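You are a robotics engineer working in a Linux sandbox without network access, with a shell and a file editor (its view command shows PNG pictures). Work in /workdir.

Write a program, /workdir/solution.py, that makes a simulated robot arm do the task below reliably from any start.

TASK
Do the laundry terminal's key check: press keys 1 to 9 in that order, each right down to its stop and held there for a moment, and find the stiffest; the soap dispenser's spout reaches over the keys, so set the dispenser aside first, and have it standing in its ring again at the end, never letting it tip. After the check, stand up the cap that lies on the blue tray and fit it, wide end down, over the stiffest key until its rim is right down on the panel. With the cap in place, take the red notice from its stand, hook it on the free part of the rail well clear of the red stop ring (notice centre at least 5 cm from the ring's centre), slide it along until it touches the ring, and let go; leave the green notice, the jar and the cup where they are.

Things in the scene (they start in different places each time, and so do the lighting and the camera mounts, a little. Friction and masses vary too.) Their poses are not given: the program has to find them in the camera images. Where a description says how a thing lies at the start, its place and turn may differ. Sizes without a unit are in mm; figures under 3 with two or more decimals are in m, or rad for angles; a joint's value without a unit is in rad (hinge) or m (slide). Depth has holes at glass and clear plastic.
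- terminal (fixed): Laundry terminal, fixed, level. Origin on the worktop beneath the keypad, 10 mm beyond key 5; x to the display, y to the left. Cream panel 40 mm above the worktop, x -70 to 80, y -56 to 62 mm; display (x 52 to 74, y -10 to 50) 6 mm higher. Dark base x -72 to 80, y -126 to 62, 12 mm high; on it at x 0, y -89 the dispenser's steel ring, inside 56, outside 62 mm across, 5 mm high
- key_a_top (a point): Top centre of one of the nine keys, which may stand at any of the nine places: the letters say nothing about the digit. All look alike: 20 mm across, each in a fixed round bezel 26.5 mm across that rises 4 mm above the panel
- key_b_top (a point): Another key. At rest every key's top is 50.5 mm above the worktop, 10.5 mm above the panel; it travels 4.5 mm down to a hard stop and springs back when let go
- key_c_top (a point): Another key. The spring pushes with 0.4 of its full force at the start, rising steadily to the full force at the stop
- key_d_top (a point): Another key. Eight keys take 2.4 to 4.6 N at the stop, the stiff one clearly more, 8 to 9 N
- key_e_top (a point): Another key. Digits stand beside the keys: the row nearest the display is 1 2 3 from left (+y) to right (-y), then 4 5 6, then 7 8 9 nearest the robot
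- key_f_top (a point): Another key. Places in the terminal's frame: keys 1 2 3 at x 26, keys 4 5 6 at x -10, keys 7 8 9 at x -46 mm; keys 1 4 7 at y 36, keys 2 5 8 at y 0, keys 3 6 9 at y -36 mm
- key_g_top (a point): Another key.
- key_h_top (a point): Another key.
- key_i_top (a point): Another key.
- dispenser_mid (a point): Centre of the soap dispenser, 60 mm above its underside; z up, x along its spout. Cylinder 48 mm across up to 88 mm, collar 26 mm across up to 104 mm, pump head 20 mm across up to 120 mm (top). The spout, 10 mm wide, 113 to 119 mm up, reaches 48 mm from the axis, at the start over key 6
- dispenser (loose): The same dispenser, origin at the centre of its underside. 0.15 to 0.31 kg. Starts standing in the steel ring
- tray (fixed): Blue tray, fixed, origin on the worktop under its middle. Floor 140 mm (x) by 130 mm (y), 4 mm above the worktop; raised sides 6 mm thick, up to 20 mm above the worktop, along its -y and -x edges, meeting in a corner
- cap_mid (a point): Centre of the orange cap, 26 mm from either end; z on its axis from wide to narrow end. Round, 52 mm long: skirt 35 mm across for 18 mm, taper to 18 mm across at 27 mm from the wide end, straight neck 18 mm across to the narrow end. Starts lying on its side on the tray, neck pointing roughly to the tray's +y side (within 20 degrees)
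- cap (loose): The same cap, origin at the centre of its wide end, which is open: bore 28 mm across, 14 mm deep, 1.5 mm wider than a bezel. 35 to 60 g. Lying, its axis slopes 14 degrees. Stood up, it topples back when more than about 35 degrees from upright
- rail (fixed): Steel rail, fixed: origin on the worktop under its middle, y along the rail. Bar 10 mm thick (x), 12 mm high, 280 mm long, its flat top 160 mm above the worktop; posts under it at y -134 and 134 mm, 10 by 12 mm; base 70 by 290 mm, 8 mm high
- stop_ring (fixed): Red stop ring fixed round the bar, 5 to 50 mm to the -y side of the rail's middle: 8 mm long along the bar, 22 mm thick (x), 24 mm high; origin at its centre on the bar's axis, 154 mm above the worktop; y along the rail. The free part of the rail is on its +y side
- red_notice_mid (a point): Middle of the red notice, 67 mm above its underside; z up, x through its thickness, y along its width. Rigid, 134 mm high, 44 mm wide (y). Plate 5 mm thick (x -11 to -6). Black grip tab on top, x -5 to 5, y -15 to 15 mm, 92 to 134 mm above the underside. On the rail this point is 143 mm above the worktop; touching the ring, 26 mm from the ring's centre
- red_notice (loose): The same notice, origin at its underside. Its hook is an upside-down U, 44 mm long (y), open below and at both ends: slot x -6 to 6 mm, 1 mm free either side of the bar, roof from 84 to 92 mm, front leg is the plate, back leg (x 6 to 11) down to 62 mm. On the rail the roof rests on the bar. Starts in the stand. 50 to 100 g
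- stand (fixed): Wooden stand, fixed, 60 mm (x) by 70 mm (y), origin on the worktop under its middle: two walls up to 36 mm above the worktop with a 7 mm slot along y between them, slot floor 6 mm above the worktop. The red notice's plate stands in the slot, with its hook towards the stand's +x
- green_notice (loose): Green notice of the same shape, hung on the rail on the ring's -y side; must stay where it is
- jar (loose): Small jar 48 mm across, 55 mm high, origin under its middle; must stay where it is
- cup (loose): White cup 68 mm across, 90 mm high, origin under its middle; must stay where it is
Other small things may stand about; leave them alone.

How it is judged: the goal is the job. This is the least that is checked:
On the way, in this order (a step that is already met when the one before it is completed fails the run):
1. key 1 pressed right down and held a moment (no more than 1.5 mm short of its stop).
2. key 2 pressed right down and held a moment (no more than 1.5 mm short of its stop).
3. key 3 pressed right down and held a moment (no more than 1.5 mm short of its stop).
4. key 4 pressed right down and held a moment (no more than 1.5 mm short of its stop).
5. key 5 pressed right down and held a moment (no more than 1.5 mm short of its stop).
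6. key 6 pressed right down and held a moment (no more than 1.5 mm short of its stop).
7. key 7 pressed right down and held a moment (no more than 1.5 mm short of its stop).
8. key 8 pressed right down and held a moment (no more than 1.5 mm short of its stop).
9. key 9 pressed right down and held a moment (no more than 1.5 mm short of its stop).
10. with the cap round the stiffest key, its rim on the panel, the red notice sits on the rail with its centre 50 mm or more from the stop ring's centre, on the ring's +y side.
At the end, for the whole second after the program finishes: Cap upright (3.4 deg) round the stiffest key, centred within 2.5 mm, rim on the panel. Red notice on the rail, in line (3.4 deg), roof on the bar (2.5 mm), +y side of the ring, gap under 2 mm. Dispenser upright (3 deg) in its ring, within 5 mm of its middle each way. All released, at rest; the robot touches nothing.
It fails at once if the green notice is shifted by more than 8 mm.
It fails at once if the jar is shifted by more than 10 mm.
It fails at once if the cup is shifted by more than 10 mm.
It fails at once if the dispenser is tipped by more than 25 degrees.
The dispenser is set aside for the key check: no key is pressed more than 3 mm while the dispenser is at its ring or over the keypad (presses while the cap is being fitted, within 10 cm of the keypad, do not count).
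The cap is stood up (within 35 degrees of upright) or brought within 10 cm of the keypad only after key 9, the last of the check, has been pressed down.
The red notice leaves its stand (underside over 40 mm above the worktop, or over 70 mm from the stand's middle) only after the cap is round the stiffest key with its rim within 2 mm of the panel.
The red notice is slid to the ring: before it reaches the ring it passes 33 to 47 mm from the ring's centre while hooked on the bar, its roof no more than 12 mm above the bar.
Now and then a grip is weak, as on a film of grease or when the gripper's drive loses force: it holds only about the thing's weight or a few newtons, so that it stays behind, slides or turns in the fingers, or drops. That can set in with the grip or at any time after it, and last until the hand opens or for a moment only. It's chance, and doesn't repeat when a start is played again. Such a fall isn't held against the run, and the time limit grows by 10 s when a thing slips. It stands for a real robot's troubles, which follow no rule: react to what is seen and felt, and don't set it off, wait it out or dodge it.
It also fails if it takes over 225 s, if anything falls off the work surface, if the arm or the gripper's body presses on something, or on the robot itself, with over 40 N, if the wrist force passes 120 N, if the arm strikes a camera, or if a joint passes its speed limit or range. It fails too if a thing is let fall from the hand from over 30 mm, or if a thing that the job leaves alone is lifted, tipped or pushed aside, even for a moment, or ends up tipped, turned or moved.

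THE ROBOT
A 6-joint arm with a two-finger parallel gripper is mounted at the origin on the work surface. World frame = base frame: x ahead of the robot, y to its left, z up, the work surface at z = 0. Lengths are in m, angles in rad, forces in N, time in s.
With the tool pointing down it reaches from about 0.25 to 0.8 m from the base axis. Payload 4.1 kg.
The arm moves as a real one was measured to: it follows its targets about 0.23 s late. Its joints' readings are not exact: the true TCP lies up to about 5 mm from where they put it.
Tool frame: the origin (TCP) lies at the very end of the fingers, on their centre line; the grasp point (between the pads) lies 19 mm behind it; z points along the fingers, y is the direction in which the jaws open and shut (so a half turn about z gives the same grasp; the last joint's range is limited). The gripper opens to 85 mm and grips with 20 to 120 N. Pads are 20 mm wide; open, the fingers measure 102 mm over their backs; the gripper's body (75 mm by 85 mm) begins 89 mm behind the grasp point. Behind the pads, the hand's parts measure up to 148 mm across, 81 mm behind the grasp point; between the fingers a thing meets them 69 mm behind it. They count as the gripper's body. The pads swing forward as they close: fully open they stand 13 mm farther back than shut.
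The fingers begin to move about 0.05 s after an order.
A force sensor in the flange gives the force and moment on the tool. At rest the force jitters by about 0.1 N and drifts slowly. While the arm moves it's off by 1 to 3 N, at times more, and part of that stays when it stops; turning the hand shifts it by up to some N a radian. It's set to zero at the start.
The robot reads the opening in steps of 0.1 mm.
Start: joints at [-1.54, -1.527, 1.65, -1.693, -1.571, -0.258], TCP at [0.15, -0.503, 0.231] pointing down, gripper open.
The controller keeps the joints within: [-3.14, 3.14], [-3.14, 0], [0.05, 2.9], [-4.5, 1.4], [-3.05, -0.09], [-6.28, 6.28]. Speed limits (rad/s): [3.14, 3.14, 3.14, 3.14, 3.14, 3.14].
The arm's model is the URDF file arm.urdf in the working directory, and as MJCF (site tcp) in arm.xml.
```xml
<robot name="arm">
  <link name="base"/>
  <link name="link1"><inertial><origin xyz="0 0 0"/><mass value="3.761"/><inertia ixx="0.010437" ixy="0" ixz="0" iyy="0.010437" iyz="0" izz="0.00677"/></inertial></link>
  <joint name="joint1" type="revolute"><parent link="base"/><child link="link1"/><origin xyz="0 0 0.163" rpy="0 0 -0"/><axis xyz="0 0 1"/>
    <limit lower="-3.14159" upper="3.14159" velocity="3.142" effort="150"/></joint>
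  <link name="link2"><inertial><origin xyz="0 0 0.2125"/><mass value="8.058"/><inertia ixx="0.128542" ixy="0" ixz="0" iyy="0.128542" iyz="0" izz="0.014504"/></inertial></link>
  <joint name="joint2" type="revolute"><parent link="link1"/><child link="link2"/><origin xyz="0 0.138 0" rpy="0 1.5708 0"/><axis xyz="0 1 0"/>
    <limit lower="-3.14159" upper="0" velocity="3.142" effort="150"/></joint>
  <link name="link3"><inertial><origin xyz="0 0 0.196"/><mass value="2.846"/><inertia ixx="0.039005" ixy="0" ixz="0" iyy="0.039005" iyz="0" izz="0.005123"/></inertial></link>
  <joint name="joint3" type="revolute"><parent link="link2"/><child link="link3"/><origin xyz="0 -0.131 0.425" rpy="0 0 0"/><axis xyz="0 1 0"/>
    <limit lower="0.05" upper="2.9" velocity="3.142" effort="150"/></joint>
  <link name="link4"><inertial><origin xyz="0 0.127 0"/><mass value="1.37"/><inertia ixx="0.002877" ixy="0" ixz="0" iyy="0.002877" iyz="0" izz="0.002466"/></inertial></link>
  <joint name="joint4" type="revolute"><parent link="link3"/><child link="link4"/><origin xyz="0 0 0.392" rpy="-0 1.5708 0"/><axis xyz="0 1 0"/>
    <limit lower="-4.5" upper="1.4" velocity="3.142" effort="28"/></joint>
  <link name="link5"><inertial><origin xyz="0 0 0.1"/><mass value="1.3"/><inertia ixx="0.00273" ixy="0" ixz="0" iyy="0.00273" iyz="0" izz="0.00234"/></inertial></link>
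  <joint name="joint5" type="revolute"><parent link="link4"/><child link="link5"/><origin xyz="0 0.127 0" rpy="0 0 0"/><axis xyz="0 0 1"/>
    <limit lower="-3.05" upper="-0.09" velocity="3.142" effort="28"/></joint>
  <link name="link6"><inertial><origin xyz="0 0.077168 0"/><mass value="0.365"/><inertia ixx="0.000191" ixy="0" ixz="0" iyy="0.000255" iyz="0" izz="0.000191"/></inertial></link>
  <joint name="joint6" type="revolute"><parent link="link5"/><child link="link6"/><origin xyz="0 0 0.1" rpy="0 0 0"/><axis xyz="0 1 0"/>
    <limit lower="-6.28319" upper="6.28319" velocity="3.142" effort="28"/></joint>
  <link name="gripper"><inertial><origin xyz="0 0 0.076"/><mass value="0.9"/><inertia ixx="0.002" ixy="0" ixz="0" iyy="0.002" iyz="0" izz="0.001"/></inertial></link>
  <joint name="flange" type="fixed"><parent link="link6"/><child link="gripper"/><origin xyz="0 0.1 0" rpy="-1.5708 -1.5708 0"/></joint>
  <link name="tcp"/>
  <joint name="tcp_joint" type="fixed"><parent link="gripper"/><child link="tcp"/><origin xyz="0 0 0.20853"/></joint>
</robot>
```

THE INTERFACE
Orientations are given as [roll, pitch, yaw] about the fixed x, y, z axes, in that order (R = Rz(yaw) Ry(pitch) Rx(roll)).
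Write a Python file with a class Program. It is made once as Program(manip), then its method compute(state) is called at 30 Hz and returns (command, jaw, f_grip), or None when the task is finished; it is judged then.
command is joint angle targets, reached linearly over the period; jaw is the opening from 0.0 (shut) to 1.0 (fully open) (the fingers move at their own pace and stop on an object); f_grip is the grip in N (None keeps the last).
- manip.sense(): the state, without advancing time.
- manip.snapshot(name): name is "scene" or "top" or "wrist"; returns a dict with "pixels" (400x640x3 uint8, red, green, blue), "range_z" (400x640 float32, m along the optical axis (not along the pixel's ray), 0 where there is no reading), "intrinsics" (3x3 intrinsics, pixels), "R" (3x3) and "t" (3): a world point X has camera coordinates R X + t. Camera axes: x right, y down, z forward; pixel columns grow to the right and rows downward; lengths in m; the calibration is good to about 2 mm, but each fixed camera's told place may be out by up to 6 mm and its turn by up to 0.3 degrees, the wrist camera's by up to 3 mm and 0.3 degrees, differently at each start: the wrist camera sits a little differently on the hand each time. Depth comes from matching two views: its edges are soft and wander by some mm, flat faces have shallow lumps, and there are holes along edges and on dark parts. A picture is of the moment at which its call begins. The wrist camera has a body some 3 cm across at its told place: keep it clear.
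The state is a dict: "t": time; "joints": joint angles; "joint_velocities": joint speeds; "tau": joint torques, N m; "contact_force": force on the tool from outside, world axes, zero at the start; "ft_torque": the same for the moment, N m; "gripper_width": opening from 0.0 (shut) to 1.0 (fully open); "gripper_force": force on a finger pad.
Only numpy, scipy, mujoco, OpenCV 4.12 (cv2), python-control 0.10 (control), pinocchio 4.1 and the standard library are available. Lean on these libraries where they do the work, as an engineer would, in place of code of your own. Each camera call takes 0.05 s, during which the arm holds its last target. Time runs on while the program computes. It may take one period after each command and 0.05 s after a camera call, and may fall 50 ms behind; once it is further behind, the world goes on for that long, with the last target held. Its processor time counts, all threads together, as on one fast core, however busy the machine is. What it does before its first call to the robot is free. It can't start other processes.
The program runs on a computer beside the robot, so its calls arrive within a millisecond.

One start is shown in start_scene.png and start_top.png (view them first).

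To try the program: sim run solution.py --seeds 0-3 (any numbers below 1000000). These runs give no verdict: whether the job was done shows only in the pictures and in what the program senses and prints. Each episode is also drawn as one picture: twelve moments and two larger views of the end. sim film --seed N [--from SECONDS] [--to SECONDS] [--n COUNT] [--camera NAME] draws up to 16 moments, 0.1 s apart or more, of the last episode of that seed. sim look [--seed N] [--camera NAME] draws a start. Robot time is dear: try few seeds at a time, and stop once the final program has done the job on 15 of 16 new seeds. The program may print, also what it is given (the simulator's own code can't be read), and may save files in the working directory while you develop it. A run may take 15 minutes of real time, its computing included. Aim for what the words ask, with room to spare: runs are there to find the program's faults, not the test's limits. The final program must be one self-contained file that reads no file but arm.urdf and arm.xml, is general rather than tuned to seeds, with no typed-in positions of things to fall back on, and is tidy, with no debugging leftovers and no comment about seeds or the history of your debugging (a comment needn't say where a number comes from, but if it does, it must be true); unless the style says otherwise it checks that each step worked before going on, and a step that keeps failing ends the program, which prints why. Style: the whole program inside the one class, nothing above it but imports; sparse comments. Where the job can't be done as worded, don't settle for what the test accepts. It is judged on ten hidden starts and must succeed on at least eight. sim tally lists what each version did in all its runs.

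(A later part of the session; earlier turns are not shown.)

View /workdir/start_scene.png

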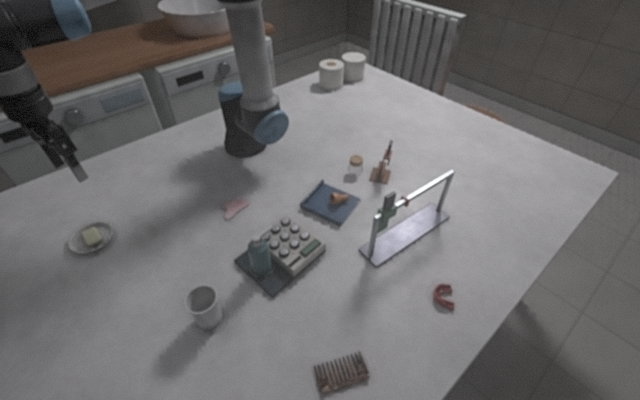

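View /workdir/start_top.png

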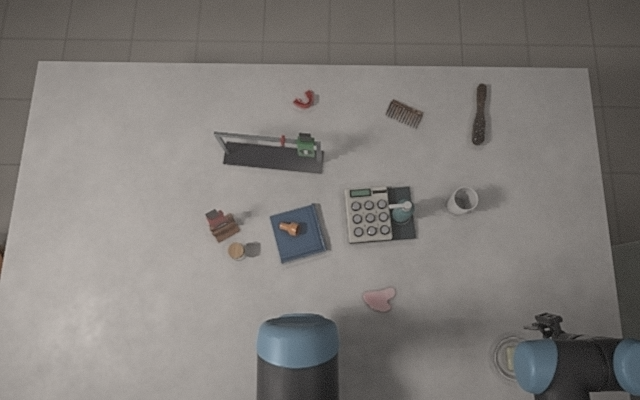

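```bash
cd /workdir; python - <<'E'
from ed import *
rep('''turned((9, 20), (9, 52))], [1, 0, -1], "orange")
''','''turned((9, 20), (9, 52))], [1, 0, -1], "orange")
        self.cap.hollow = self.shape([turned((15, 0), (15, 15))])
''')
rep("def shape(coloured, contrast, colour, dark=(), pale=()):","def shape(coloured, contrast=(), colour=None, dark=(), pale=()):")
rep("contrast=np.float32(contrast))","contrast=np.float32(contrast), hollow=None)")
rep("[-0.3, -0.4, -0.3], None)","[-0.3, -0.4, -0.3])")
rep('''        def agreement(T, points):
''','''        def agreement(T, points):
            if shape.hollow:
                points = points[self.distance(shape.hollow, T, points) > 0]
''')
rep("score > 0.45:\n                return T","score > 0.36:\n                return T")
rep('''                if z == height and norm((middle - place)[:2]) < 0.07:
                    return T
''','''                if z == height and norm((middle - place)[:2]) < 0.07:
                    return T, view
''')
rep("T = yield from self.search(self.cap","T, view = yield from self.search(self.cap")
rep("self.notice_place, 0.17))","self.notice_place, 0.17))[0]")
rep('''        self.tray = np.r_[self.tray[:2], self.floor + 0.004]
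''','''        self.tray = np.r_[self.tray[:2], self.floor + 0.004]
        for blob in self.blobs(self.coloured(view, "blue") & (view.cloud[..., 2] < 0.025), 5000):
            centre, sides, _ = cv2.minAreaRect(np.float32(view.cloud[blob][:, :2]))
            if np.allclose(sorted(sides), (0.130, 0.140), atol=0.008):
                self.tray[:2] = centre
''')
rep("np.radians([60, 50, 70]), (0, np.pi)):\n","np.radians([60, 50, 70, 65, 55, 75]), (0, np.pi)):\n            if len(plans) > 3:\n                break\n")
rep("def blobs(mask, least, bridge=3):","def blobs(mask, least):")
rep("np.ones((bridge, bridge), np.uint8)","np.ones((3, 3), np.uint8)")
E
cat > t11.py <<'E'
from off import *
from multiprocessing import Pool
def go(f):
    p,S=L(f);rng=np.random.default_rng(0)
    catt=[p.upright((0, 0, 0), np.radians(yaw)) @ p.pose(turn=(0, np.radians(tilt), 0)) for tilt, yaw in [(0, 0), (180, 0), *product([104], range(0, 360, 30))]]
    v=see(p,S[3]);p.remember(v);p.q=p.state['joints'];sc=[];r=p.recognise
    def rr(*a): x=r(*a);sc.append(round(float(x[1]),2));return x
    p.recognise=rr
    cap=p.spot(v,p.cap,catt,p.tray);p.forget(p.cap,cap)
    b=p.blobs(p.coloured(v,"blue")&(v.cloud[...,2]<.025),5000)[0];p.tray=np.r_[cv2.minAreaRect(np.float32(v.cloud[b][:,:2]))[0],v.floor+.004]
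    cap=p.upright(cap[:3,3],p.heading(cap[:3,2]))@p.pose(turn=(0,np.radians(p.tilt(cap)),0))
    t=time.time();a=p.stand_plan(cap,p.q);o=f'{f} {sc} direct {a and round(a.space*1000,1)} {time.time()-t:.1f}s';t=time.time()
    try: b=p.turn_plan(cap)
    except p.Setback: return o+' NO TURN'
    if b is None: return o+' roll'
    o+=f' turn {b.space*1000:.1f} hd {np.degrees(p.heading(b.goal[:3,2])):.0f} {time.time()-t:.1f}s '
    q=p.reach(p.raised(b.goal@inv(cap)@b.grasp,.1))
    for d in (-8,-4,4,8):
        c=p.upright(b.goal[:3,3]+np.r_[rng.normal(0,.002,2),0],p.heading(b.goal[:3,2])+np.radians(d))@p.pose(turn=(0,np.radians(104),0))
        a=p.stand_plan(c,q);o+=f' {a and round(a.space*1000,1)}'
    return o
for o in Pool(4).map(go,[f[7:-4] for f in glob.glob('data/r_*.pkl')]): print(o)
E
OMP_NUM_THREADS=1 python t11.py
```

```text
352826 [0.73] direct None 0.2s turn 7.5 hd 69 1.9s  None 5.6 2.2 4.6
878091 [0.72] direct 0.1 0.3s turn 7.3 hd 178 0.3s  3.3 5.8 3.3 1.0
153991 [0.77] direct 6.4 0.3s turn 4.1 hd 102 5.1s  4.9 3.6 4.0 0.1
422896 [0.68] direct None 0.0s turn 4.3 hd -61 7.7s  3.5 3.8 3.1 3.5
332340 [0.74] direct 3.8 0.3s turn 6.1 hd 85 3.3s  7.5 5.2 4.7 4.2
380785 [0.7] direct 6.9 0.2s turn 8.0 hd 16 0.2s  8.0 8.0 8.0 8.0
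455665 [0.73] direct None 0.0s turn 8.0 hd 76 2.4s  8.0 8.0 0.9 None
252013 [0.72] direct 8.0 0.3s turn 8.0 hd 65 0.3s  8.0 8.0 8.0 8.0
244962 [0.79] direct 3.4 0.7s turn 6.9 hd 63 3.6s  1.3 8.0 2.7 4.1
867934 [0.72] direct None 0.1s turn 5.6 hd 110 1.8s  6.1 5.6 4.2 3.4
627796 [0.51] direct None 0.1s turn 5.0 hd 122 4.7s  5.4 4.7 3.8 0.6
602347 [0.72] direct 7.6 0.3s turn 8.0 hd 52 3.5s  8.0 8.0 8.0 8.0
317257 [0.72] direct 4.6 0.3s turn 4.3 hd -136 3.8s  2.8 4.1 3.3 3.7
257154 [0.74] direct None 0.1s turn 3.7 hd 58 3.5s  None None 2.6 None
834547 [0.81] direct 6.8 0.5s turn 8.0 hd 70 4.3s  7.5 8.0 8.0 6.8
272301 [0.76] direct 6.2 0.6s turn 5.9 hd -84 1.0s  3.5 3.1 6.3 5.4
```

```bash
cd /workdir; python - <<'E'
from ed import *
rep('''        centres = hand[:, :1]''','''        hand[1:, 5] *= self.caution
        centres = hand[:, :1]''')
rep("axis=1).min() - 0.08)","axis=1).min() - 0.07 - 0.01 * self.caution)")
rep("        self.recent = deque","        self.caution = 1.0\n        self.recent = deque")
rep('''        self.obstacles = self.thinned(np.vstack([top.cloud[between(top, 0.018, 0.23)], frame]))
''','''        tab = np.mgrid[-0.005:0.006:0.01, -0.015:0.016:0.01, -0.04:0.001:0.01].reshape(3, -1).T
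        tabs = [self.apply(rail, tab + 0.21 * self.UP), self.stand + tab + 0.14 * self.UP]
        self.obstacles = self.thinned(np.vstack([top.cloud[between(top, 0.018, 0.23)], frame, *tabs]))
''')
rep('''        plan = self.stand_plan(cap, self.q) or self.turn_plan(cap)
        if plan is None:
''','''        plan = None
        for self.caution in (1.0, 0.55):
            plan = self.stand_plan(cap, self.q)
            if plan is None and not (self.cap_turned and self.caution == 1):
                plan = self.turn_plan(cap)
                self.cap_turned = plan is not None
            if plan:
                break
        else:
''')
rep('''        if not plans:
            raise self.Setback("there is no room to stand the cap up")
        return max(plans, key=lambda plan: plan.space)
''','''        return max(plans, key=lambda plan: plan.space, default=None)
''')
rep('''        if not holds:
            return None
''','')
rep("        plan = None\n        for self.caution","        for self.caution")
rep('''        self.cap_place = self.tray
        yield from self.attempt("fitting''','''        self.cap_place, self.cap_turned = self.tray, False
        yield from self.attempt("looking round the tray", lambda: self.look(self.tray, 0.27), 2)
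        yield from self.attempt("fitting''')
rep('''self.apply(cap, self.cap.corners)])
                    return''','''self.apply(cap, self.cap.corners)])
                    self.caution = 1.0
                    return''')
E
sed -i 's/^    for d in (-8,-4,4,8):/    p.caution=.55\n&/' t11.py; OMP_NUM_THREADS=1 python t11.py; sh build.sh; sed -n '/def room/,$p' solution.py > /tmp/rest.txt; head -c 29000 /tmp/rest.txt | head -430
```

```bash
cd /workdir; tail -n +431 /tmp/rest.txt; awk 'length>120{print FILENAME": "$0}' src/*.py
```

```text
352826 [0.73] direct None 0.3s turn 7.5 hd 69 2.6s  6.3 7.9 5.8 4.7
878091 [0.72] direct 0.1 0.3s turn 7.3 hd 178 0.4s  6.9 8.0 6.9 4.6
153991 [0.77] direct 6.4 0.4s turn 4.1 hd 102 6.2s  8.0 2.8 3.1 3.7
422896 [0.68] direct None 0.0s turn 4.3 hd -61 8.2s  2.6 2.4 2.3 2.6
332340 [0.74] direct 3.8 0.4s turn 6.1 hd 85 3.6s  8.0 8.0 8.0 8.0
380785 [0.7] direct 6.9 0.3s turn 8.0 hd 16 0.3s  8.0 8.0 8.0 8.0
455665 [0.73] direct None 0.1s turn 8.0 hd 76 2.7s  8.0 8.0 8.0 1.8
252013 [0.72] direct 8.0 0.3s turn 8.0 hd 65 0.4s  8.0 8.0 8.0 8.0
244962 [0.79] direct 3.4 0.9s turn 6.9 hd 63 3.9s  8.0 8.0 4.4 5.4
867934 [0.72] direct None 0.1s turn 5.6 hd 110 2.0s  8.0 8.0 7.8 7.0
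627796 [0.51] direct None 0.1s turn 5.0 hd 122 6.4s  8.0 4.0 3.1 4.2
602347 [0.72] direct 7.6 0.5s turn 8.0 hd 52 4.5s  8.0 8.0 8.0 8.0
317257 [0.72] direct 4.6 0.5s turn 4.3 hd -136 5.2s  8.0 8.0 4.6 7.3
257154 [0.74] direct None 0.1s turn 3.7 hd 58 5.1s  5.3 2.2 4.1 5.2
834547 [0.81] direct 6.8 0.7s turn 8.0 hd 70 6.0s  8.0 8.0 8.0 8.0
272301 [0.76] direct 6.2 1.0s turn 5.9 hd -84 1.4s  4.8 6.5 8.0 8.0
    def room(self, path, opening, load=None):
        """Least clearance along a path, beyond each part's own margin, of the hand, wrist and load."""
        if path is None or any(q is None or abs(q[5]) > self.ROLL_LIMIT for q in path):
            return -1.0
        half = opening / 2
        # Centre x, centre z, half sizes and margin of the fingers, knuckles, linkage, body and camera.
        hand = np.array([[0, -0.025, 0.010, half + 0.009, 0.025, 0.003],
                         [0, -0.055, 0.017, half + 0.030, 0.018, 0.008],
                         [0, -0.095, 0.020, 0.064 + half / 4, 0.030, 0.012],
                         [0, -0.160, 0.040, 0.043, 0.055, 0.015],
                         [0.07, -0.190, 0.035, 0.030, 0.020, 0.020]])
        hand[1:, 5] *= self.caution
        centres = hand[:, :1] * [1, 0, 0] + hand[:, 1:2] * self.UP
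        least = 0.05
        for q in path:
            T = self.fk(q)
            elbow, *wrist = self.data.xpos[3:8].copy()
            links = np.vstack([np.linspace(a, b, 6) for a, b in zip([(elbow + wrist[0]) / 2, *wrist], wrist)])
            near = self.obstacles[np.abs(self.obstacles - self.apply(T, [0, 0, -0.05])).max(1) < 0.22]
            local = self.apply(inv(T), near).T
            for centre, size, margin in zip(centres, hand[:, 2:5], hand[:, 5]):
                gaps = (np.abs(local - centre[:, None]) - size[:, None]).max(0)
                least = min(least, gaps.min(initial=1) - margin)
            lowest = self.apply(T, centres)[:, 2] - hand[:, 2:5] @ np.abs(T[2, :3]) - hand[:, 5]
            least = min(least, lowest[1:].min(), links[:, 2].min() - 0.085,
                        norm(links[:10] - self.apply(T, [0.084, 0, -0.189]), axis=1).min() - 0.105)
            for point in links[links[:, 2] < 0.31][::2]:
                least = min(least, norm(self.obstacles[::2] - point, axis=1).min() - 0.07 - 0.01 * self.caution)
            if load is not None:
                local = self.apply(inv(T @ load.pose), near)
                gaps = np.maximum(load.shape.corners.min(0) - local, local - load.shape.corners.max(0)).max(1)
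                bottom = self.apply(T @ load.pose, load.shape.corners)[:, 2].min()
                least = min(least, gaps.min(initial=bottom) - load.margin)
            if least < 0:
                break
        return least

    def roomy_yaw(self, places, hold, opening):
        """The yaw nearest to the present one that leaves the hand room at all the places."""
        def space(yaw):
            return min(0.008, *(self.room([self.reach(T @ self.upright((0, 0, 0), yaw) @ hold)], opening) for T in places))

        return max(self.heading(self.target[:3, 0]) + np.radians([0, 30, -30, 60, -60, 90, -90, 135, -135]), key=space)

    def route(self, q, T, opening, load=None):
        """Up, across and down to T, crossing as low as the obstacles allow. Returns the legs, or None."""
        start = self.fk(q)
        first, last = start[2, 3], T[2, 3]
        if self.room([self.reach(T)], opening) <= 0:
            return None
        heights = np.arange(max(first, last), 0.42, 0.02)
        for a, b in dict.fromkeys(pair for h in heights for pair in [(h, h), (h, last), (first, h), (first, last)]):
            up = self.line(q, self.raised(start, a - first))
            across = None if up is None else self.line(up[-1], self.raised(T, b - last))
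            if across is None:
                continue
            roll = across[-1, 5]
            if abs(roll) > (3.3 if abs(roll - q[5]) > 2.2 else 5.2) and min(-start[2, 2], -T[2, 2]) > 0.95:
                across[:, 5] -= np.linspace(0, 2 * np.pi, len(across)) * np.sign(roll)
            if self.room(across, opening, load) > 0:
                down = self.line(across[-1], T)
                if self.room(down, opening) > 0 and self.room(up[2:], opening) > -0.005 and self.room(up[3:], opening, load) > -0.012:
                    return [up, across, down]
        return None

    # ---- Motion

    def tick(self):
        yield
        self.recent.append((self.tcp[2, 3], self.state["contact_force"][2]))
        if self.held and self.grip_is_weak():
            self.held.loosened = True
        if self.held and self.opening < self.held.width - 0.004:
            self.held = None
            raise self.Setback("it slipped out of the fingers")

    def wait(self, seconds):
        for _ in range(round(seconds / self.DT)):
            yield from self.tick()

    def settle(self):
        yield from self.wait(0.13)
        for _ in range(20):
            if np.abs(self.state["joints"] - self.q).max() < 4e-4:
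                break
            yield from self.tick()

    def follow(self, path, speed=0.45, watch=None):
        if path is None or np.abs(path[:, 5]).max() > self.ROLL_LIMIT:
            raise self.Setback("the pose is out of reach")
        length = norm(self.fk(path[-1])[:3, 3] - self.fk(path[0])[:3, 3])
        sweep = np.abs(np.diff(path, axis=0)).max() * (len(path) - 1)
        if sweep < 1e-4:
            return
        pace = 0.75 if self.held else 1.0
        cruise = max(length / speed, sweep / (2.1 * pace))
        effort = max(length / (1.3 * pace), sweep / (5.5 * pace))
        ramp = max(min(np.sqrt(effort), effort / cruise), 0.08)
        cruise = max(cruise, effort / ramp, ramp)
        velocity = np.convolve(np.ones(int(np.ceil(cruise / self.DT))), np.hanning(int(ramp / self.DT) + 3)[1:-1] ** 0.5)
        curve = CubicSpline(np.linspace(0, 1, len(path)), path)
        zero = np.array(self.state["contact_force"])
        for i, s in enumerate(np.cumsum(velocity) / velocity.sum()):
            self.q = curve(s)
            yield from self.tick()
            if norm(self.state["contact_force"] - zero) > 25 + 10 * min(sweep, 2):
                self.halt("it ran into something")
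            if watch and i % (2 if self.grip_is_weak() else 7) == 1 and watch():
                self.halt("it slides in the fingers")

    def halt(self, reason):
        self.q = self.q_before = np.array(self.state["joints"])
        raise self.Setback(reason)

    def move(self, T, speed=0.45):
        yield from self.follow(self.line(self.q, T), speed)

    def travel(self, T):
        legs = self.route(self.q, T, max(self.opening, 0.085 * self.jaw), self.held)
        if legs is None:
            raise self.Setback("there is no clear way")
        for leg in legs:
            yield from self.follow(leg, 0.25 if self.held else 0.45)

    def force(self, seconds=0.13):
        samples = []
        for _ in range(round(seconds / self.DT)):
            yield from self.tick()
            samples.append(self.state["contact_force"])
        return np.mean(samples, axis=0)

    def tare(self):
        yield from self.settle()
        return (yield from self.force())

    def feel(self, direction, distance, speed, limit, zero=None, press=0.0):
        """Creep along `direction` until something pushes back with `limit` newtons. Returns whether it did."""
        if zero is None:
            zero = yield from self.tare()
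        start = self.target
        for gone in np.arange(0, distance + 0.3 * speed, speed * self.DT)[1:]:
            q = self.ik(self.pose(min(gone, distance) * direction) @ start, self.q)
            if q is None:
                raise self.Setback("the pose is out of reach")
            self.q = q
            yield from self.tick()
            push = self.state["contact_force"] - zero
            if -push @ direction > limit or norm(push) > limit + 12:
                reached = (self.tcp[:3, 3] - start[:3, 3]) @ direction
                self.q = self.ik(self.pose((reached + press) * direction) @ start, self.q)
                yield from self.wait(0.25)
                return True
        return False

    def look(self, point, height, yaw=None, aside=0.0):
        """Picture `point` from above with the empty hand, and update the obstacle map."""
        if yaw is None:
            yaw = self.heading(self.target[:3, 1]) + np.pi / 2
        self.jaw = 1.0
        T = self.down([*point[:2], height], yaw) @ self.pose((-0.025, aside, 0))
        radius = norm(T[:2, 3])
        T[:2, 3] *= np.clip(radius, 0.28, 0.76) / radius
        while T[2, 3] < 0.3 and self.room([self.reach(T)], 0.085) < 0.005:
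            T = self.raised(T, 0.02)
        yield from self.travel(T)
        return (yield from self.glance())

    def glance(self):
        yield from self.settle()
        view = self.picture()
        self.remember(view)
        self.floor = view.floor
        return view

    # ---- Handling

    def fingers(self, opening):
        self.jaw = min(opening / 0.085, 1.0)
        history = []
        for _ in range(60):
            yield
            history.append(self.opening)
            if abs(self.opening - opening) < 0.001 or len(history) > 4 and np.ptp(history[-4:]) < 0.00015:
                break

    def pick(self, shape, T, grasp, width, opening, approach, margin=0.008):
        """Come straight down over the last `approach` metres and grip the thing at T."""
        yield from self.fingers(opening)
        yield from self.travel(self.raised(grasp, approach))
        self.forget(shape, T)
        self.exit = SimpleNamespace(opening=opening, height=approach)
        yield from self.move(grasp, 0.1)
        yield from self.settle()
        for _ in range(3):
            yield from self.fingers(width + 0.012)
            for gap in np.linspace(width + 0.008, width - 0.004, 10):
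                self.jaw = gap / 0.085
                yield
            yield from self.fingers(0)
            if not self.grip_is_weak():
                break
        if not 0.65 * width < self.opening < width + 0.003 or self.opening < width - 0.01:
            raise self.Setback("the grip missed")
        self.held = SimpleNamespace(shape=shape, pose=inv(grasp) @ T, margin=margin, home=None, loosened=False,
                                    width=min(self.opening, width - 0.003))

    def grip_is_weak(self):
        return self.state["gripper_force"] < 0.55 * self.grip

    def inspect_grip(self):
        """Measure how the thing sits in the fingers. Returns the view and how far the thing has shifted."""
        yield from self.settle()
        view, held = self.picture(), self.held
        held.loosened = False
        expected = view.tcp @ held.pose
        pivot = 3 + np.abs(held.pose[1, :3]).argmax()

        def shift(T):
            return norm(self.apply(T, held.shape.corners) - self.apply(expected, held.shape.corners), axis=1).max()

        T, score = self.refit(view, held.shape, expected, free=(0, 1, 2))
        score += 0.04
        for turn, slide in product((0, 0.3, -0.3, 0.8, -0.8), (0, 0.008, 0.018)):
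            start = view.tcp @ self.pose((0, 0, slide), (0, turn, 0)) @ held.pose
            other, rival = self.refit(view, held.shape, start, free=(0, 1, 2, pivot))
            if rival > score:
                T, score = other, rival
            if score > (0.6 if shift(T) < 0.0025 else 0.8):
                break
        if score < 0.35:
            raise self.Setback("it is not where it was gripped")
        held.pose = inv(view.tcp) @ T
        return view, shift(T)

    def slip_watch(self, view):
        """A quick test, for use on the move, of whether the held thing has shifted since `view`."""
        patch = self.silhouette(view, self.held.shape.parts, view.tcp @ self.held.pose) & (view.depth > 0)

        def slipped():
            depth = self.manip.snapshot("wrist")["range_z"][patch] * self.depth_scale
            return np.median(np.abs(depth - view.depth[patch])) > 0.005

        return slipped

    def lift(self, shift):
        yield from self.move(self.pose(shift) @ self.target, 0.06)
        view, slip = yield from self.inspect_grip()
        if slip > 0.008 or self.grip_is_weak():
            raise self.Setback("the grip does not hold")
        return view

    def holding(self, T):
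        """The tool pose that puts the held thing at T."""
        return T @ inv(self.held.pose)

    def set_down(self, floor):
        gap = self.apply(self.target @ self.held.pose, self.held.shape.corners)[:, 2].min() - floor
        if gap > 0.004:
            yield from self.move(self.raised(self.target, 0.003 - gap), 0.06)
        yield from self.feel(-self.UP, np.clip(gap, 0, 0.003) + 0.003, 0.006, 3.5)

    def let_go(self):
        self.held = None
        yield from self.fingers(self.exit.opening)
        way_out, self.exit = self.raised(self.target, self.exit.height), None
        yield from self.move(way_out)

    def put_down(self):
        """Put the held thing back if it has a home, else on whatever is beneath it."""
        home = self.held.home
        if home is not None and norm((self.target - self.holding(home))[:2, 3]) > 0.015:
            yield from self.travel(self.holding(home @ self.pose((0, 0, 0.045))))
            yield from self.feel(-home[:3, 2], 0.05, 0.012, 6.0)
            return
        corners = self.apply(self.target @ self.held.pose, self.held.shape.corners)
        bottom = corners[:, 2].min()
        beneath = norm((self.obstacles - corners.mean(0))[:, :2], axis=1) < 0.035
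        drop = max(bottom - self.obstacles[beneath, 2].max(initial=0.005) - 0.005, 0)
        yield from self.move(self.raised(self.target, -drop), 0.08)
        yield from self.feel(-self.UP, max(min(bottom - drop + 0.004, self.target[2, 3] - 0.01), 0.001), 0.012, 6.0)

    def recover(self):
        if self.held:
            try:
                yield from self.put_down()
            except self.Setback as trouble:
                if self.held:
                    raise
                self.say(f"putting it down: {trouble}")
        if self.exit:
            yield from self.let_go()

    def attempt(self, name, step, tries=4):
        for _ in range(tries):
            try:
                yield from self.recover()
                return (yield from step())
            except self.Setback as trouble:
                self.say(f"{name}: {trouble}")
        yield from self.recover()
        raise self.Failure(f"{name} failed {tries} times")

    # ---- The job

    def job(self):
        yield from self.attempt("finding the terminal", self.find_terminal, 3)
        yield from self.attempt("setting the dispenser aside", lambda: self.move_dispenser(self.parking, 0.015))
        self.springs = []
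        yield from self.attempt("the key check", self.check_keys, 3)
        self.cap_place, self.cap_turned = self.tray, False
        yield from self.attempt("looking round the tray", lambda: self.look(self.tray, 0.27), 2)
        yield from self.attempt("fitting the cap", self.fit_cap, 6)
        seat = self.terminal @ self.upright(self.SEAT, np.pi / 2)
        yield from self.attempt("putting the dispenser back", lambda: self.move_dispenser(seat, 0.004))
        yield from self.attempt("finding the rail", self.find_rail, 3)
        self.notice_place = self.stand
        yield from self.attempt("hanging the notice", self.hang_notice, 5)
        self.say("done")

    def find_terminal(self):
        if self.obstacles is None:
            self.survey()
        views = []
        for height, turn in ((0.27, -1.4), (0.155, -1.4), (0.155, 0.1), (0.155, np.pi / 2)):
            yaw = self.heading(self.terminal[:3, 0]) + turn
            views.append((yield from self.look(self.terminal[:3, 3], height, yaw)))
            if len(views) == 1:
                self.terminal = self.panel_pose(views[0])
        self.calibrate(views)
        self.bottle = self.terminal @ self.upright(self.SEAT, np.pi / 2)
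        self.parking = self.free_spot(views)

    # ---- Dispenser

    def free_spot(self, views):
        """Bare worktop near the ring with room for the dispenser and the hand."""
        bare, taken = [], []
        for view in views:
            cloud = view.cloud[::3, ::3]
            rise = cv2.medianBlur(np.float32(np.nan_to_num(cloud[..., 2] - view.floor)), 3)
            valid = (cloud[..., 2] < 0.1) & (cv2.dilate(view.hidden, np.ones((21, 21), np.uint8))[::3, ::3] == 0)
            flat = (np.abs(rise) < 0.004) & (view.hsv[::3, ::3, 1] < 40)
            bare.append(cloud[valid & flat][:, :2])
            taken.append(cloud[valid & ~flat][:, :2])
        bare, taken = KDTree(np.vstack(bare)), KDTree(np.vstack([*taken, self.obstacles[:, :2]]))
        options = []
        for x, y in product(np.arange(-0.21, 0.211, 0.015), np.arange(-0.275, -0.09, 0.015)):
            T = self.terminal @ self.upright((x, y, 0), np.pi / 2)
            space = taken.query(T[:2, 3], k=5)[0][-1]
            foot = self.apply(T, self.box((-20, 0, 20), (-20, 0, 20), (0,)))[:, :2]
            aside = norm([x, y] - self.SEAT[:2]) > 0.11 and norm(self.KEYS[:, :2] - [x, y + 0.048], axis=1).min() > 0.095
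            if aside and space > 0.04 and bare.query(foot)[0].max() < 0.008 and 0.3 < norm(T[:2, 3]) < 0.77:
                # Carried along x, the dispenser has a pad on either side that it could topple to.
                options.append((abs(x) + 2.5 * abs(y - self.SEAT[1]) - 2.5 * min(space, 0.06), T))
        tall = self.obstacles[(self.obstacles[:, 2] > 0.02) & (self.apply(inv(self.terminal), self.obstacles)[:, 1] < -0.07)
                              & (norm((self.obstacles - self.bottle[:3, 3])[:, :2], axis=1) > 0.06)]
        tall = KDTree(tall[:, :2])
        for _, T in sorted(options, key=lambda option: option[0]):
            lane = tall.query(np.linspace(self.bottle[:2, 3], T[:2, 3], 15), k=5)[0][:, -1].min()
            if lane > 0.06 and self.room([self.reach(T @ self.down((0, 0, 0.05), 0))], 0.085) > 0.008:
                return T
        raise self.Setback("there is no free spot for the dispenser")

    def see_dispenser(self, view):
        offset = view.cloud - self.bottle[:3, 3]
        near = (norm(offset[..., :2], axis=-1) < 0.09) & (view.hidden == 0)
        body = self.surface(view, near & self.coloured(view, "teal") & (view.cloud[..., 2] > 0.06))
        if len(body) < 100:
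            raise self.Setback("the dispenser is not in sight")
        shoulder = np.percentile(body[:, 2], 90)
        centre = cv2.minEnclosingCircle(np.float32(body[body[:, 2] > shoulder - 0.010, :2]))[0]
        points = self.surface(view, near & (view.cloud[..., 2] > shoulder - 0.03) & (view.cloud[..., 2] < shoulder + 0.04))
        radius = norm(points[:, :2] - centre, axis=1)
        spout = points[(points[:, 2] > shoulder + 0.017) & (radius > 0.025) & (radius < 0.055), :2]
        yaw = self.heading(spout.mean(0) - centre if len(spout) > 20 else self.bottle[:3, 0])
        T, _ = self.fit([view], self.dispenser, self.upright([*centre, shoulder - 0.093], yaw),
                        points[radius < 0.032], free=(0, 1, 2), reaches=(0, 8))
        self.bottle, score = self.refit(view, self.dispenser, T, free=(0, 1, 2))
        leaning, rival = self.refit(view, self.dispenser, T, reaches=(0, 12, 8, 4, 2))
        if self.tilt(leaning) > 3.5 and rival > score + 0.04:
            self.bottle, score = leaning, rival
        if score < 0.4:
            raise self.Setback("the dispenser does not look right")

    def move_dispenser(self, goal, tolerance):
        def in_place():
            return norm((self.bottle - goal)[:3, 3]) < tolerance and self.tilt(self.bottle) < 3

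        self.see_dispenser((yield from self.look(self.bottle[:3, 3], 0.155, self.heading(self.bottle[:3, 0]))))
        if not in_place():
            self.grip = 60.0
            grasp = self.bottle @ self.down((0, 0, 0.05), 0)
            try:
                yield from self.pick(self.dispenser, self.bottle, grasp, 0.048, 0.085, 0.155 - grasp[2, 3])
                over_ring = self.terminal[2, 3] + 0.026
                view = yield from self.lift((over_ring - self.bottle[2, 3]) * self.UP)
                path = self.line(self.q, self.holding(self.raised(goal, over_ring - goal[2, 3])))
                yield from self.follow(path, 0.06, self.slip_watch(view))
                yield from self.inspect_grip()
                yield from self.move(self.holding(self.raised(goal, 0.008)), 0.05)
                yield from self.set_down(goal[2, 3])
                yield from self.let_go()
            finally:
                self.bottle = self.upright([*self.target[:2, 3], goal[2, 3]], self.heading(self.target[:3, 0]))
            self.see_dispenser((yield from self.glance()))
        if not in_place():
            raise self.Setback("the dispenser is not in its place")
        off_ring = norm(self.bottle[:3, 3] - self.apply(self.terminal, self.SEAT))
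        self.say(f"the dispenser stands {1000 * off_ring:.1f} mm from the middle of its ring")

    # ---- Keys

    def check_keys(self):
        corners = [self.pose(self.apply(self.terminal, key)) for key in self.KEYS[[0, 2, 6, 8]]]
        yaw = self.roomy_yaw(corners, self.down((0, 0, 0.006), 0), 0.0)
        self.grip = 60.0

        def above_stop(key, height):
            return self.down(self.apply(self.terminal, key + (0.006 + height) * self.UP), yaw)

        yield from self.fingers(0)
        yield from self.travel(above_stop(self.KEYS[len(self.springs)], 0.02))
        for key in self.KEYS[len(self.springs):]:
            yield from self.move(above_stop(key, 0.009))
            zero = yield from self.tare()
            self.recent.clear()
            if self.springs:
                yield from self.move(above_stop(key, 0.0012), 0.03)
            found = yield from self.feel(-self.UP, 0.004 if self.springs else 0.016, 0.005, 12.0, zero, press=0.0005)
            bottom = self.tcp[2, 3] - above_stop(key, 0)[2, 3]
```

```text
            spring = [push - zero[2] for z, push in self.recent if 0.0006 < z - self.tcp[2, 3] < 0.0024]
            yield from self.wait(0.4)
            yield from self.move(above_stop(key, bottom + 0.010))
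            if not found or not spring:
                raise self.Setback(f"key {len(self.springs) + 1} did not reach its stop")
            if not self.springs:
                # The first stop tells how far off the camera's heights are.
                self.terminal = self.raised(self.terminal, bottom)
                self.mount = self.raised(self.mount, -bottom)
            self.springs.append(np.median(spring))
        yield from self.move(self.raised(self.target, 0.04))
        *_, second, stiffest = np.argsort(self.springs)
        self.say(f"key forces {np.round(self.springs, 1)} N, the stiffest is key {stiffest + 1}")
        if self.springs[stiffest] - self.springs[second] < 1.0:
            self.springs = []
            raise self.Setback("no key is clearly the stiffest")
        self.key = self.KEYS[stiffest]

    # ---- Cap

    def search(self, shape, attitudes, last_place, height):
        """Look where the thing last was, then wherever the fixed cameras see its colour, until it is recognised."""
        places = [last_place]
        for place in places:
            z = height if place is last_place else 0.27
            for _ in range(3):
                view = yield from self.look(place, z)
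                T = self.spot(view, shape, attitudes, place)
                if T is None:
                    break
                middle = self.apply(T, shape.corners.mean(0))
                if z == height and norm((middle - place)[:2]) < 0.07:
                    return T, view
                place, z = middle, height
            if len(places) == 1:
                places += self.sightings(shape.colour, last_place) + [last_place.copy()]
        raise self.Setback("it is nowhere to be seen")

    def sightings(self, colour, near):
        places = []
        for view in (self.picture("top"), self.picture("scene")):
            for blob in self.blobs(self.coloured(view, colour) & (np.abs(view.cloud[..., 2] - 0.04) < 0.06), 25):
                place = np.median(view.cloud[blob], axis=0)
                if norm((place - near)[:2]) < 0.45 and all(norm(place - other) > 0.06 for other in places):
                    places.append(place)
        return sorted(places, key=lambda place: norm((place - near)[:2]))[:3]

    def spot(self, view, shape, attitudes, place):
        overhead = cv2.dilate((view.cloud[..., 2] > 0.12).astype(np.uint8), np.ones((11, 11), np.uint8))
        view.hidden = view.hidden | overhead
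        mask = self.coloured(view, shape.colour) & (view.hidden == 0)
        across_bar = cv2.dilate(mask.astype(np.uint8), np.ones((45, 45), np.uint8)) & overhead > 0
        blobs = [ndimage.binary_fill_holes(blob) & (view.hidden == 0) for blob in self.blobs(mask | across_bar, 300)]
        blobs = [blob for blob in blobs if np.count_nonzero(view.depth[blob]) > 250]
        for blob in sorted(blobs, key=lambda b: norm((np.nanmedian(view.cloud[b], axis=0) - place)[:2]))[:3]:
            T, score = self.recognise(view, shape, blob, attitudes)
            if score > 0.36:
                return T
        return None

    def find_cap(self):
        attitudes = [self.upright((0, 0, 0), np.radians(yaw)) @ self.pose(turn=(0, np.radians(tilt), 0))
                     for tilt, yaw in [(0, 0), (180, 0), *product([104], range(0, 360, 30))]]
        T, view = yield from self.search(self.cap, attitudes, self.cap_place, 0.115)
        self.cap_place = self.apply(T, [0, 0, 0.026])
        self.tray = np.r_[self.tray[:2], self.floor + 0.004]
        for blob in self.blobs(self.coloured(view, "blue") & (view.cloud[..., 2] < 0.025), 5000):
            centre, sides, _ = cv2.minAreaRect(np.float32(view.cloud[blob][:, :2]))
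            if np.allclose(sorted(sides), (0.130, 0.140), atol=0.008):
                self.tray[:2] = centre
        self.forget(self.cap, T)
        return T

    def cap_seated(self, T):
        miss = self.apply(inv(self.terminal), T[:3, 3]) - self.key
        seated = norm(miss[:2]) < 0.003 and abs(miss[2]) < 0.0015 and self.tilt(T) < 5
        if seated:
            self.say(f"the cap is seated, off by {np.round(1000 * miss, 1)} mm and {self.tilt(T):.1f} degrees")
        return seated

    def fit_cap(self):
        try:
            for _ in range(7):
                cap = yield from self.find_cap()
                if self.cap_seated(cap):
                    self.obstacles = np.vstack([self.obstacles, self.apply(cap, self.cap.corners)])
                    self.caution = 1.0
                    return
                self.grip = 40.0
                yield from self.seat_cap(cap) if self.tilt(cap) < 35 else self.stand_cap(cap)
        except self.Setback:
            if self.exit:
                self.cap_place = self.target[:3, 3]
            raise
        raise self.Setback("the cap is not on its key")

    def stand_plan(self, cap, q_now):
        """A leaning grip on the neck from which the hand can swing the lying cap upright on the tray."""
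        plans = []
        for angle, flip in product(np.radians([60, 50, 70, 65, 55, 75]), (0, np.pi)):
            if len(plans) > 3:
                break
            hold = self.pose((0, 0, 0.038), (0, -angle, 0)) @ self.down((0, 0, -0.003), flip)
            q = self.reach(cap @ hold)
            first = self.room([q], 0.04)
            if first <= 0 or q[2] < 0.6:
                continue
            for turn in np.radians([0, 45, -45, 90, -90, 135, -135]):
                goal = self.upright(self.tray, self.heading(cap[:3, 2]) + turn)
                swing = self.line(q, self.raised(goal @ hold, 0.03), 0.05)
                space = -1 if swing is None else min(first, self.room([self.ik(goal @ hold, swing[-1])], 0.06), 0.008)
                if space > 0 and self.room(swing[2:], 0.02) > 0:
                    merit = space - 0.002 * abs(turn) - 0.01 * abs(angle - 1) - 0.001 * abs(q[5] - q_now[5])
                    plans.append(SimpleNamespace(merit=merit, space=space, grasp=cap @ hold, goal=goal))
                    if space == 0.008:
                        break
        for plan in sorted(plans, key=lambda plan: -plan.merit)[:4]:
            legs = self.route(q_now, self.raised(plan.grasp, 0.045), 0.04)
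            if legs and self.route(legs[-1][-1], self.raised(plan.goal @ inv(cap) @ plan.grasp, 0.025), 0.02):
                return plan
        return None

    def turn_plan(self, cap):
        """A grip from above that lays the cap on the tray, pointing where the hand has room to lean."""
        lean = np.radians(min(self.tilt(cap), 125))
        holds = [self.pose((0, 0, 0.039), (0, -lean, 0)) @ self.down((0, 0, -0.008), flip) for flip in (0, np.pi)]
        holds = [hold for hold in holds if self.room([self.reach(cap @ hold)], 0.04) > -0.003]
        holds.sort(key=lambda hold: -(cap @ hold)[:3, 0] @ self.target[:3, 0])
        plans = []
        for shift in ((0, 0, 0), (0.02, 0, 0), (-0.015, 0, 0), (0, 0.02, 0), (0, -0.015, 0)):
            for turn in np.radians(sorted(range(-165, 180, 30), key=abs)):
                goal = (self.upright(self.tray + shift, self.heading(cap[:3, 2]) + turn)
                        @ self.pose((-0.025, 0, 0.0213), (0, np.radians(104), 0)))
                for hold in [hold for hold in holds if self.room([self.reach(goal @ hold)], 0.04) > 0][:1]:
                    after = self.stand_plan(goal, self.reach(self.raised(goal @ hold, 0.09)))
                    if after:
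                        plans.append(SimpleNamespace(space=after.space, grasp=cap @ hold, goal=goal))
                        if after.space > 0.0055:
                            return plans[-1]
            if any(plan.space > 0.003 for plan in plans):
                break
        return max(plans, key=lambda plan: plan.space, default=None)

    def roll_cap(self, cap):
        """Roll the cap under a fingertip, away from whatever leaves no room beside its neck."""
        def crowding(side):
            return np.sum(norm(self.obstacles - self.apply(cap, [0, 0.03 * side, 0.039]), axis=1) < 0.045)

        away = min((1, -1), key=crowding) * cap[:3, 1]
        corners = self.apply(cap, self.cap.corners)
        top = corners[corners[:, 2].argmax()]
        yaw = self.heading(away if away @ self.target[:3, 0] > 0 else -away)
        yield from self.fingers(0)
        yield from self.travel(self.down(top - 0.007 * away + 0.008 * self.UP, yaw))
        yield from self.feel(-self.UP, 0.016, 0.008, 3.5, press=0.0003)
        yield from self.move(self.pose(0.03 * away) @ self.target, 0.04)
        yield from self.move(self.raised(self.target, 0.03))

    def stand_cap(self, cap):
        cap = self.upright(cap[:3, 3], self.heading(cap[:3, 2])) @ self.pose(turn=(0, np.radians(self.tilt(cap)), 0))
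        for self.caution in (1.0, 0.55):
            plan = self.stand_plan(cap, self.q)
            if plan is None and not (self.cap_turned and self.caution == 1):
                plan = self.turn_plan(cap)
                self.cap_turned = plan is not None
            if plan:
                break
        else:
            return (yield from self.roll_cap(cap))
        yield from self.pick(self.cap, cap, plan.grasp, 0.018, 0.04, 0.045)
        yield from self.lift(0.04 * self.UP)
        yield from self.travel(self.holding(self.raised(plan.goal, 0.025)))
        yield from self.inspect_grip()
        final = self.holding(self.raised(plan.goal, 0.006))
        if self.room(self.line(self.q, final), 0.02) < -0.003:
            raise self.Setback("the cap has turned in the fingers")
        yield from self.move(final, 0.05)
        yield from self.set_down(self.tray[2])
        yield from self.let_go()
        self.cap_place = self.tray

    def seat_cap(self, cap):
        if self.tilt(cap) < 6:
            cap = self.pose(self.apply(cap, [0, 0, 0.026]) - 0.026 * self.UP)
        lean = np.cross(self.UP, cap[:3, 2])
        cap = self.pose(cap[:3, 3], lean / np.sinc(self.tilt(cap) / 180))
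        hold = self.down((0, 0, 0.030), 0)
        place = self.apply(self.terminal, self.key)
        yaw = self.roomy_yaw([cap, self.pose(place)], hold, 0.045)
        cap = cap @ self.upright((0, 0, 0), yaw)
        yield from self.pick(self.cap, cap, cap @ hold, 0.018, 0.045, 0.045)
        yield from self.lift(0.02 * self.UP)
        yield from self.travel(self.holding(self.upright(place + 0.022 * self.UP, yaw)))
        # Cap and keys are measured in the same picture, so the camera's errors cancel.
        view, _ = yield from self.inspect_grip()
        terminal, share = self.fit([view], self.bezels, self.terminal, free=(0, 1), reaches=(4, 2))
        if share > 0.5:
            self.terminal = terminal
        goal = self.upright(self.apply(self.terminal, self.key), yaw)
        self.cap_place = goal[:3, 3]
        yield from self.move(self.holding(self.raised(goal, 0.014)), 0.04)
        shifts = [(r * np.cos(a), r * np.sin(a)) for r in (0.001, 0.002) for a in np.radians([0, 180, 60, 240, 120, 300])]
        for shift in [(0, 0), *shifts]:
            yield from self.move(self.holding(goal @ self.pose((*shift, 0.006))), 0.03)
            yield from self.feel(-self.UP, 0.008, 0.005, 5.0)
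            if (self.tcp @ self.held.pose)[2, 3] - goal[2, 3] < 0.002:
                break
            yield from self.move(self.raised(self.target, 0.002))
        yield from self.let_go()

    # ---- Notice

    def find_rail(self):
        for height in (0.27, 0.235, 0.255, 0.24):
            view = yield from self.look(self.apply(self.ring, [0, 0.03, 0]), height, self.heading(-self.ring[:3, 1]))
            before, self.ring = self.ring, self.stop_pose(view, self.ring)
            if height < 0.27 and norm((self.ring - before)[:3, 3]) < 0.0015:
                return
        raise self.Setback("the views of the stop ring disagree")

    def hung(self, along, lift=0.0, out=0.0, turn=0.0):
        """The notice's pose on the rail, its centre `along` from the stop ring's."""
        return self.ring @ self.upright((0, along, lift - 0.078), turn) @ self.pose((out, 0, 0))

    def on_rail(self, notice):
        x, y, z = self.apply(inv(self.ring) @ notice, [0, 0, 0.078])
        return abs(x) < 0.004 and 0.02 < y < 0.2 and abs(z) < 0.004 and self.tilt(notice) < 8

    def off_rail(self, view):
        """Pixels that show neither the fingers nor the bar, the stop ring or the green notice."""
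        x, y, z = np.moveaxis(self.apply(inv(self.ring), view.cloud), -1, 0)
        bar = (np.abs(x) < 0.0075) & (np.abs(y) < 0.21) & (np.abs(z) < 0.009)
        beyond = (np.abs(x) < 0.03) & (np.abs(y + 0.1) < 0.105) & (z > -0.1)
        return (view.hidden == 0) & ~bar & ~beyond

    def standing_notice(self, view):
        """A rough pose of the notice if it stands or hangs near its last known place, else None."""
        z, clear = view.cloud[..., 2], self.off_rail(view)
        red = view.cloud[clear & self.coloured(view, "red") & (z > 0.07)
                         & (norm(view.cloud[..., :2] - self.notice_place[:2], axis=-1) < 0.09)]
        if len(red) < 100:
            return None
        points = self.surface(view, clear & (z > 0.04) & (norm(view.cloud[..., :2] - np.median(red[:, :2], axis=0), axis=-1) < 0.035))
        if len(points) < 200:
            return None
        top = np.percentile(points[:, 2], 98)
        tab = points[points[:, 2] > top - 0.008]
        width = self.main_axis(tab)
        width *= -np.sign(width @ view.tcp[:3, 0])
        return self.upright([*tab[:, :2].mean(0), top - 0.134], self.heading(width) - np.pi / 2)

    def find_notice(self):
        near_rail = np.all(np.abs(self.apply(inv(self.ring), self.notice_place)[:2]) < [0.05, 0.2])
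        height = 0.235 if near_rail else 0.17
        views = [(yield from self.look(self.notice_place, height, self.heading(-self.ring[:3, 1])))]
        guess = self.standing_notice(views[0])
        for aside in (0.09, -0.09) if guess is not None else ():
            views.append((yield from self.look(guess[:3, 3], height, self.heading(-guess[:3, 1]), aside)))
            points = np.vstack([self.surface(v, (v.cloud[..., 2] > 0.04) & self.off_rail(v))[::3] for v in views])
            points = points[self.distance(self.notice, guess, points) < 0.022]
            fits = [self.fit(views, self.notice, guess @ self.upright((0, 0, 0), turn), points, reaches=(0, 8, 4, 2))[0]
                    for turn in (0, np.pi)]
            # Only the plate reaches below the hook, which tells front from back.
            plate = points[self.apply(inv(fits[0]), points)[:, 2] < 0.058]
            votes = [np.sum(np.abs(self.distance(self.notice, T, plate)) < 0.003) for T in fits]
            T = fits[np.argmax(votes)]
            if self.overlap(views[-1], self.notice, T, self.coloured(views[-1], "red") & (views[-1].cloud[..., 2] > 0.04)) < 0.2:
                break
            if max(votes) > max(25, 0.7 * len(plate), 2 * min(votes)):
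                return T
        attitudes = [self.upright((0, 0, 0), np.radians(yaw)) @ self.pose(turn=(0, np.pi / 2, 0))
                     @ self.upright((0, 0, 0), np.radians(roll))
                     for yaw, roll in product(range(0, 360, 20), range(0, 360, 90))]
        return (yield from self.search(self.notice, attitudes, self.notice_place, 0.17))[0]

    def hang_notice(self):
        self.grip = 50.0
        try:
            for _ in range(4):
                notice = yield from self.find_notice()
                self.notice_place = self.apply(notice, [0, 0, 0.067])
                if self.tilt(notice) < 35:
                    break
                yield from self.retrieve_notice(notice)
            else:
                raise self.Failure("the fallen notice cannot be stood up")
            ready = self.on_rail(notice) and notice[:3, 0] @ self.ring[:3, 0] > 0
            side = 1 if notice[:3, 1] @ self.target[:3, 0] > 0 else -1
            grasp = notice @ self.down((0, 0, 0.102), side * np.pi / 2)
            yield from self.pick(self.notice, notice, grasp, 0.010, 0.04, 0.055, 0.015)
            if ready:
                yield from self.move(self.holding(self.hung(0.075, 0.002)), 0.035)
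                yield from self.rest_on_bar()
            else:
                self.held.home = notice
                yield from self.lift(0.015 * notice[:3, 2])
                yield from self.move(self.holding(notice @ self.pose((0, 0, 0.045))), 0.06)
                if self.held.loosened:
                    raise self.Setback("the grip does not hold")
                if self.on_rail(notice):
                    yield from self.move(self.holding(notice @ self.pose((-0.045, 0, 0.045))), 0.06)
                yield from self.hook()
            yield from self.slide()
            yield from self.let_go()
        except self.Setback:
            if self.exit:
                self.notice_place = self.target[:3, 3]
            raise
        self.notice_place = self.hung(0.026)[:3, 3]
        notice, score = self.refit((yield from self.glance()), self.notice, self.hung(0.026), free=(0, 1, 2, 4, 5))
        gap = (inv(self.ring) @ notice)[1, 3] - 0.026
        if score < 0.35 or not self.on_rail(notice) or gap > 0.0013:
            raise self.Setback("the notice does not hang against the ring")
        self.say(f"the notice hangs against the ring, measured gap {1000 * gap:.1f} mm")

    def flank_holds(self, notice, height, angles):
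        """Grips on a fallen notice, `height` above its underside, for which the hand has room."""
        for angle, twist, flip in product(angles, (0, 180, 90, 270) if height > 0.1 else (0, 180), (0, np.pi)):
            hold = (self.upright((0, 0, height), np.radians(twist)) @ self.pose(turn=(0, np.radians(angle), 0))
                    @ self.down((0, 0, 0), flip))
            width = 0.044 if height < 0.1 else 0.010 if twist % 180 else 0.030
            grasp = notice @ hold
            if grasp[2, 2] < -0.55:
                spare = grasp[2, 3] - self.floor - 0.0015 - 0.010 * abs(grasp[2, 0])
                hold = hold @ self.pose((0, 0, min(spare / -grasp[2, 2], 0.006 if height > 0.1 else 0.012)))
                if self.room([self.reach(notice @ hold)], width + 0.016) > -0.003:
                    yield hold, width

    def retrieval_plan(self, notice):
        """A grip, a pull out from under the rail and, if the notice can be hung with that grip, which way round."""
        for height, angles in ((0.114, (50, 65, 80)), (0.077, (90, 115)), (0.045, (90, 115)), (0.015, (90, 115, 135))):
            drags = []
            for hold, width in self.flank_holds(notice, height, angles):
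                grasp, lifted = notice @ hold, self.raised(notice @ hold, 0.04)
                away = np.sign((inv(self.ring) @ grasp)[0, 3]) * self.ring[:3, 0]
                load = SimpleNamespace(shape=self.notice, pose=inv(hold), margin=0.006)
                legs = self.route(self.q, lifted, width + 0.016)
                for pull in (0, 0.08, 0.04) if legs else ():
                    plan = SimpleNamespace(grasp=grasp, width=width, lift=0.04, pull=pull * away, turn=None)
                    path = self.line(legs[-1][-1], self.pose(plan.pull) @ lifted)
                    if self.room(path, width, load) > 0:
                        for plan.turn in (0, np.pi) if height > 0.1 else ():
                            if self.route(path[-1], self.hung(0.075, 0.032, -0.04, plan.turn) @ hold, width, load):
                                return plan
                    plan.lift, plan.turn = 0.02, None
                    if pull and self.room([self.reach(self.pose(plan.pull) @ self.raised(grasp, plan.lift))], width) > -0.003:
                        drags.append(plan)
            if drags:
                return drags[0]
        raise self.Setback("the fallen notice is out of reach")

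    def retrieve_notice(self, notice):
        """Hang a fallen notice, either way round, where it can be gripped from above; failing that, draw it clear."""
        for height in (0, 0.02, 0.04):
            self.forget(self.notice, self.raised(notice, height), 0.009)
        plan = self.retrieval_plan(notice)
        yield from self.pick(self.notice, notice, plan.grasp, plan.width, plan.width + 0.016, 0.04, 0.004)
        yield from self.move(self.raised(self.target, plan.lift), 0.06)
        yield from self.move(self.pose(plan.pull) @ self.target, 0.12)
        if plan.turn is None:
            self.notice_place = self.notice_place + plan.pull
            yield from self.put_down()
        else:
            yield from self.hook(plan.turn)
            self.notice_place = self.hung(0.075)[:3, 3]
            self.obstacles = np.vstack([self.obstacles, self.apply(self.hung(0.075), self.notice.corners)])
            self.exit.height = 0.07
        yield from self.let_go()

    def hook(self, turn=0.0):
        """Bring the plate up to the bar with the back leg passing above it, then lower the hook."""
        yield from self.travel(self.holding(self.hung(0.075, 0.032, -0.04, turn)))
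        _, slip = yield from self.inspect_grip()
        for out in (-0.04, -0.019) if slip > 0.004 else (-0.019,):
            path = self.line(self.q, self.holding(self.hung(0.075, 0.032, out, turn)))
            if self.room(path, self.opening) < -0.003:
                raise self.Setback("the notice has turned in the fingers")
            yield from self.follow(path, 0.06)
        if (yield from self.feel(self.hung(0, turn=turn)[:3, 0], 0.016, 0.025, 5.0, np.array(self.state["contact_force"]))):
            yield from self.move(self.holding(self.hung(0.075, 0.032, -0.04, turn)))
            raise self.Setback("the notice catches on the bar")
        for out in (0, 0.0012, -0.0012, 0.0024, -0.0024):
            if self.held.loosened:
                yield from self.inspect_grip()
            yield from self.move(self.holding(self.hung(0.075, 0.025, out, turn)), 0.04)
            if not (yield from self.feel(-self.UP, 0.007, 0.009, 4.0)):
                self.held.home = None
                yield from self.move(self.holding(self.hung(0.075, 0.003, out, turn)), 0.03)
                return (yield from self.rest_on_bar())
        raise self.Setback("the hook does not go over the bar")

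    def rest_on_bar(self):
        if not (yield from self.feel(-self.UP, 0.007, 0.005, 4.0)):
            raise self.Setback("the bar is not felt under the hook")
        yield from self.inspect_grip()
        if not self.on_rail(self.tcp @ self.held.pose):
            raise self.Setback("the notice does not sit on the bar")

    def slide(self):
        towards = -self.ring[:3, 1]
        yield from self.move(self.raised(self.target, 0.001))
        gap = (inv(self.ring) @ self.target @ self.held.pose)[1, 3] - 0.026
        yield from self.move(self.pose((gap - 0.004) * towards) @ self.target, 0.035)
        if not (yield from self.feel(towards, 0.009, 0.004, 2.5)):
            raise self.Setback("the stop ring is not felt")
        yield from self.move(self.raised(self.target, -0.0008))
src/b_vision.py:         level = (np.abs(local[..., 2] - 0.045) < 0.013) & (np.abs(local[..., :2]).max(-1) < 0.11) & (view.hsv[..., 1] < 45)
src/b_vision.py:                 T, share = self.fit([view], self.bezels, guess @ self.pose((x, y, 0)), free=(0, 1, 2, 5), reaches=(6, 2))
src/b_vision.py:             view.bench = ~robot & (radius > 0.15) & (radius < 1) & (view.cloud[..., 0] > 0) & (view.cloud[..., 2] > -0.02)
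src/c_motion.py:             return min(0.008, *(self.room([self.reach(T @ self.upright((0, 0, 0), yaw) @ hold)], opening) for T in places))
src/c_motion.py:                 if self.room(down, opening) > 0 and self.room(up[2:], opening) > -0.005 and self.room(up[3:], opening, load) > -0.012:
src/c_motion.py:         velocity = np.convolve(np.ones(int(np.ceil(cruise / self.DT))), np.hanning(int(ramp / self.DT) + 3)[1:-1] ** 0.5)
src/d_job.py:             aside = norm([x, y] - self.SEAT[:2]) > 0.11 and norm(self.KEYS[:, :2] - [x, y + 0.048], axis=1).min() > 0.095
src/d_job.py:         tall = self.obstacles[(self.obstacles[:, 2] > 0.02) & (self.apply(inv(self.terminal), self.obstacles)[:, 1] < -0.07)
src/d_job.py:         points = self.surface(view, near & (view.cloud[..., 2] > shoulder - 0.03) & (view.cloud[..., 2] < shoulder + 0.04))
src/d_job.py:         shifts = [(r * np.cos(a), r * np.sin(a)) for r in (0.001, 0.002) for a in np.radians([0, 180, 60, 240, 120, 300])]
src/d_job.py:         points = self.surface(view, clear & (z > 0.04) & (norm(view.cloud[..., :2] - np.median(red[:, :2], axis=0), axis=-1) < 0.035))
src/d_job.py:             if self.overlap(views[-1], self.notice, T, self.coloured(views[-1], "red") & (views[-1].cloud[..., 2] > 0.04)) < 0.2:
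src/d_job.py:                     if pull and self.room([self.reach(self.pose(plan.pull) @ self.raised(grasp, plan.lift))], width) > -0.003:
src/d_job.py:         if (yield from self.feel(self.hung(0, turn=turn)[:3, 0], 0.016, 0.025, 5.0, np.array(self.state["contact_force"]))):
```

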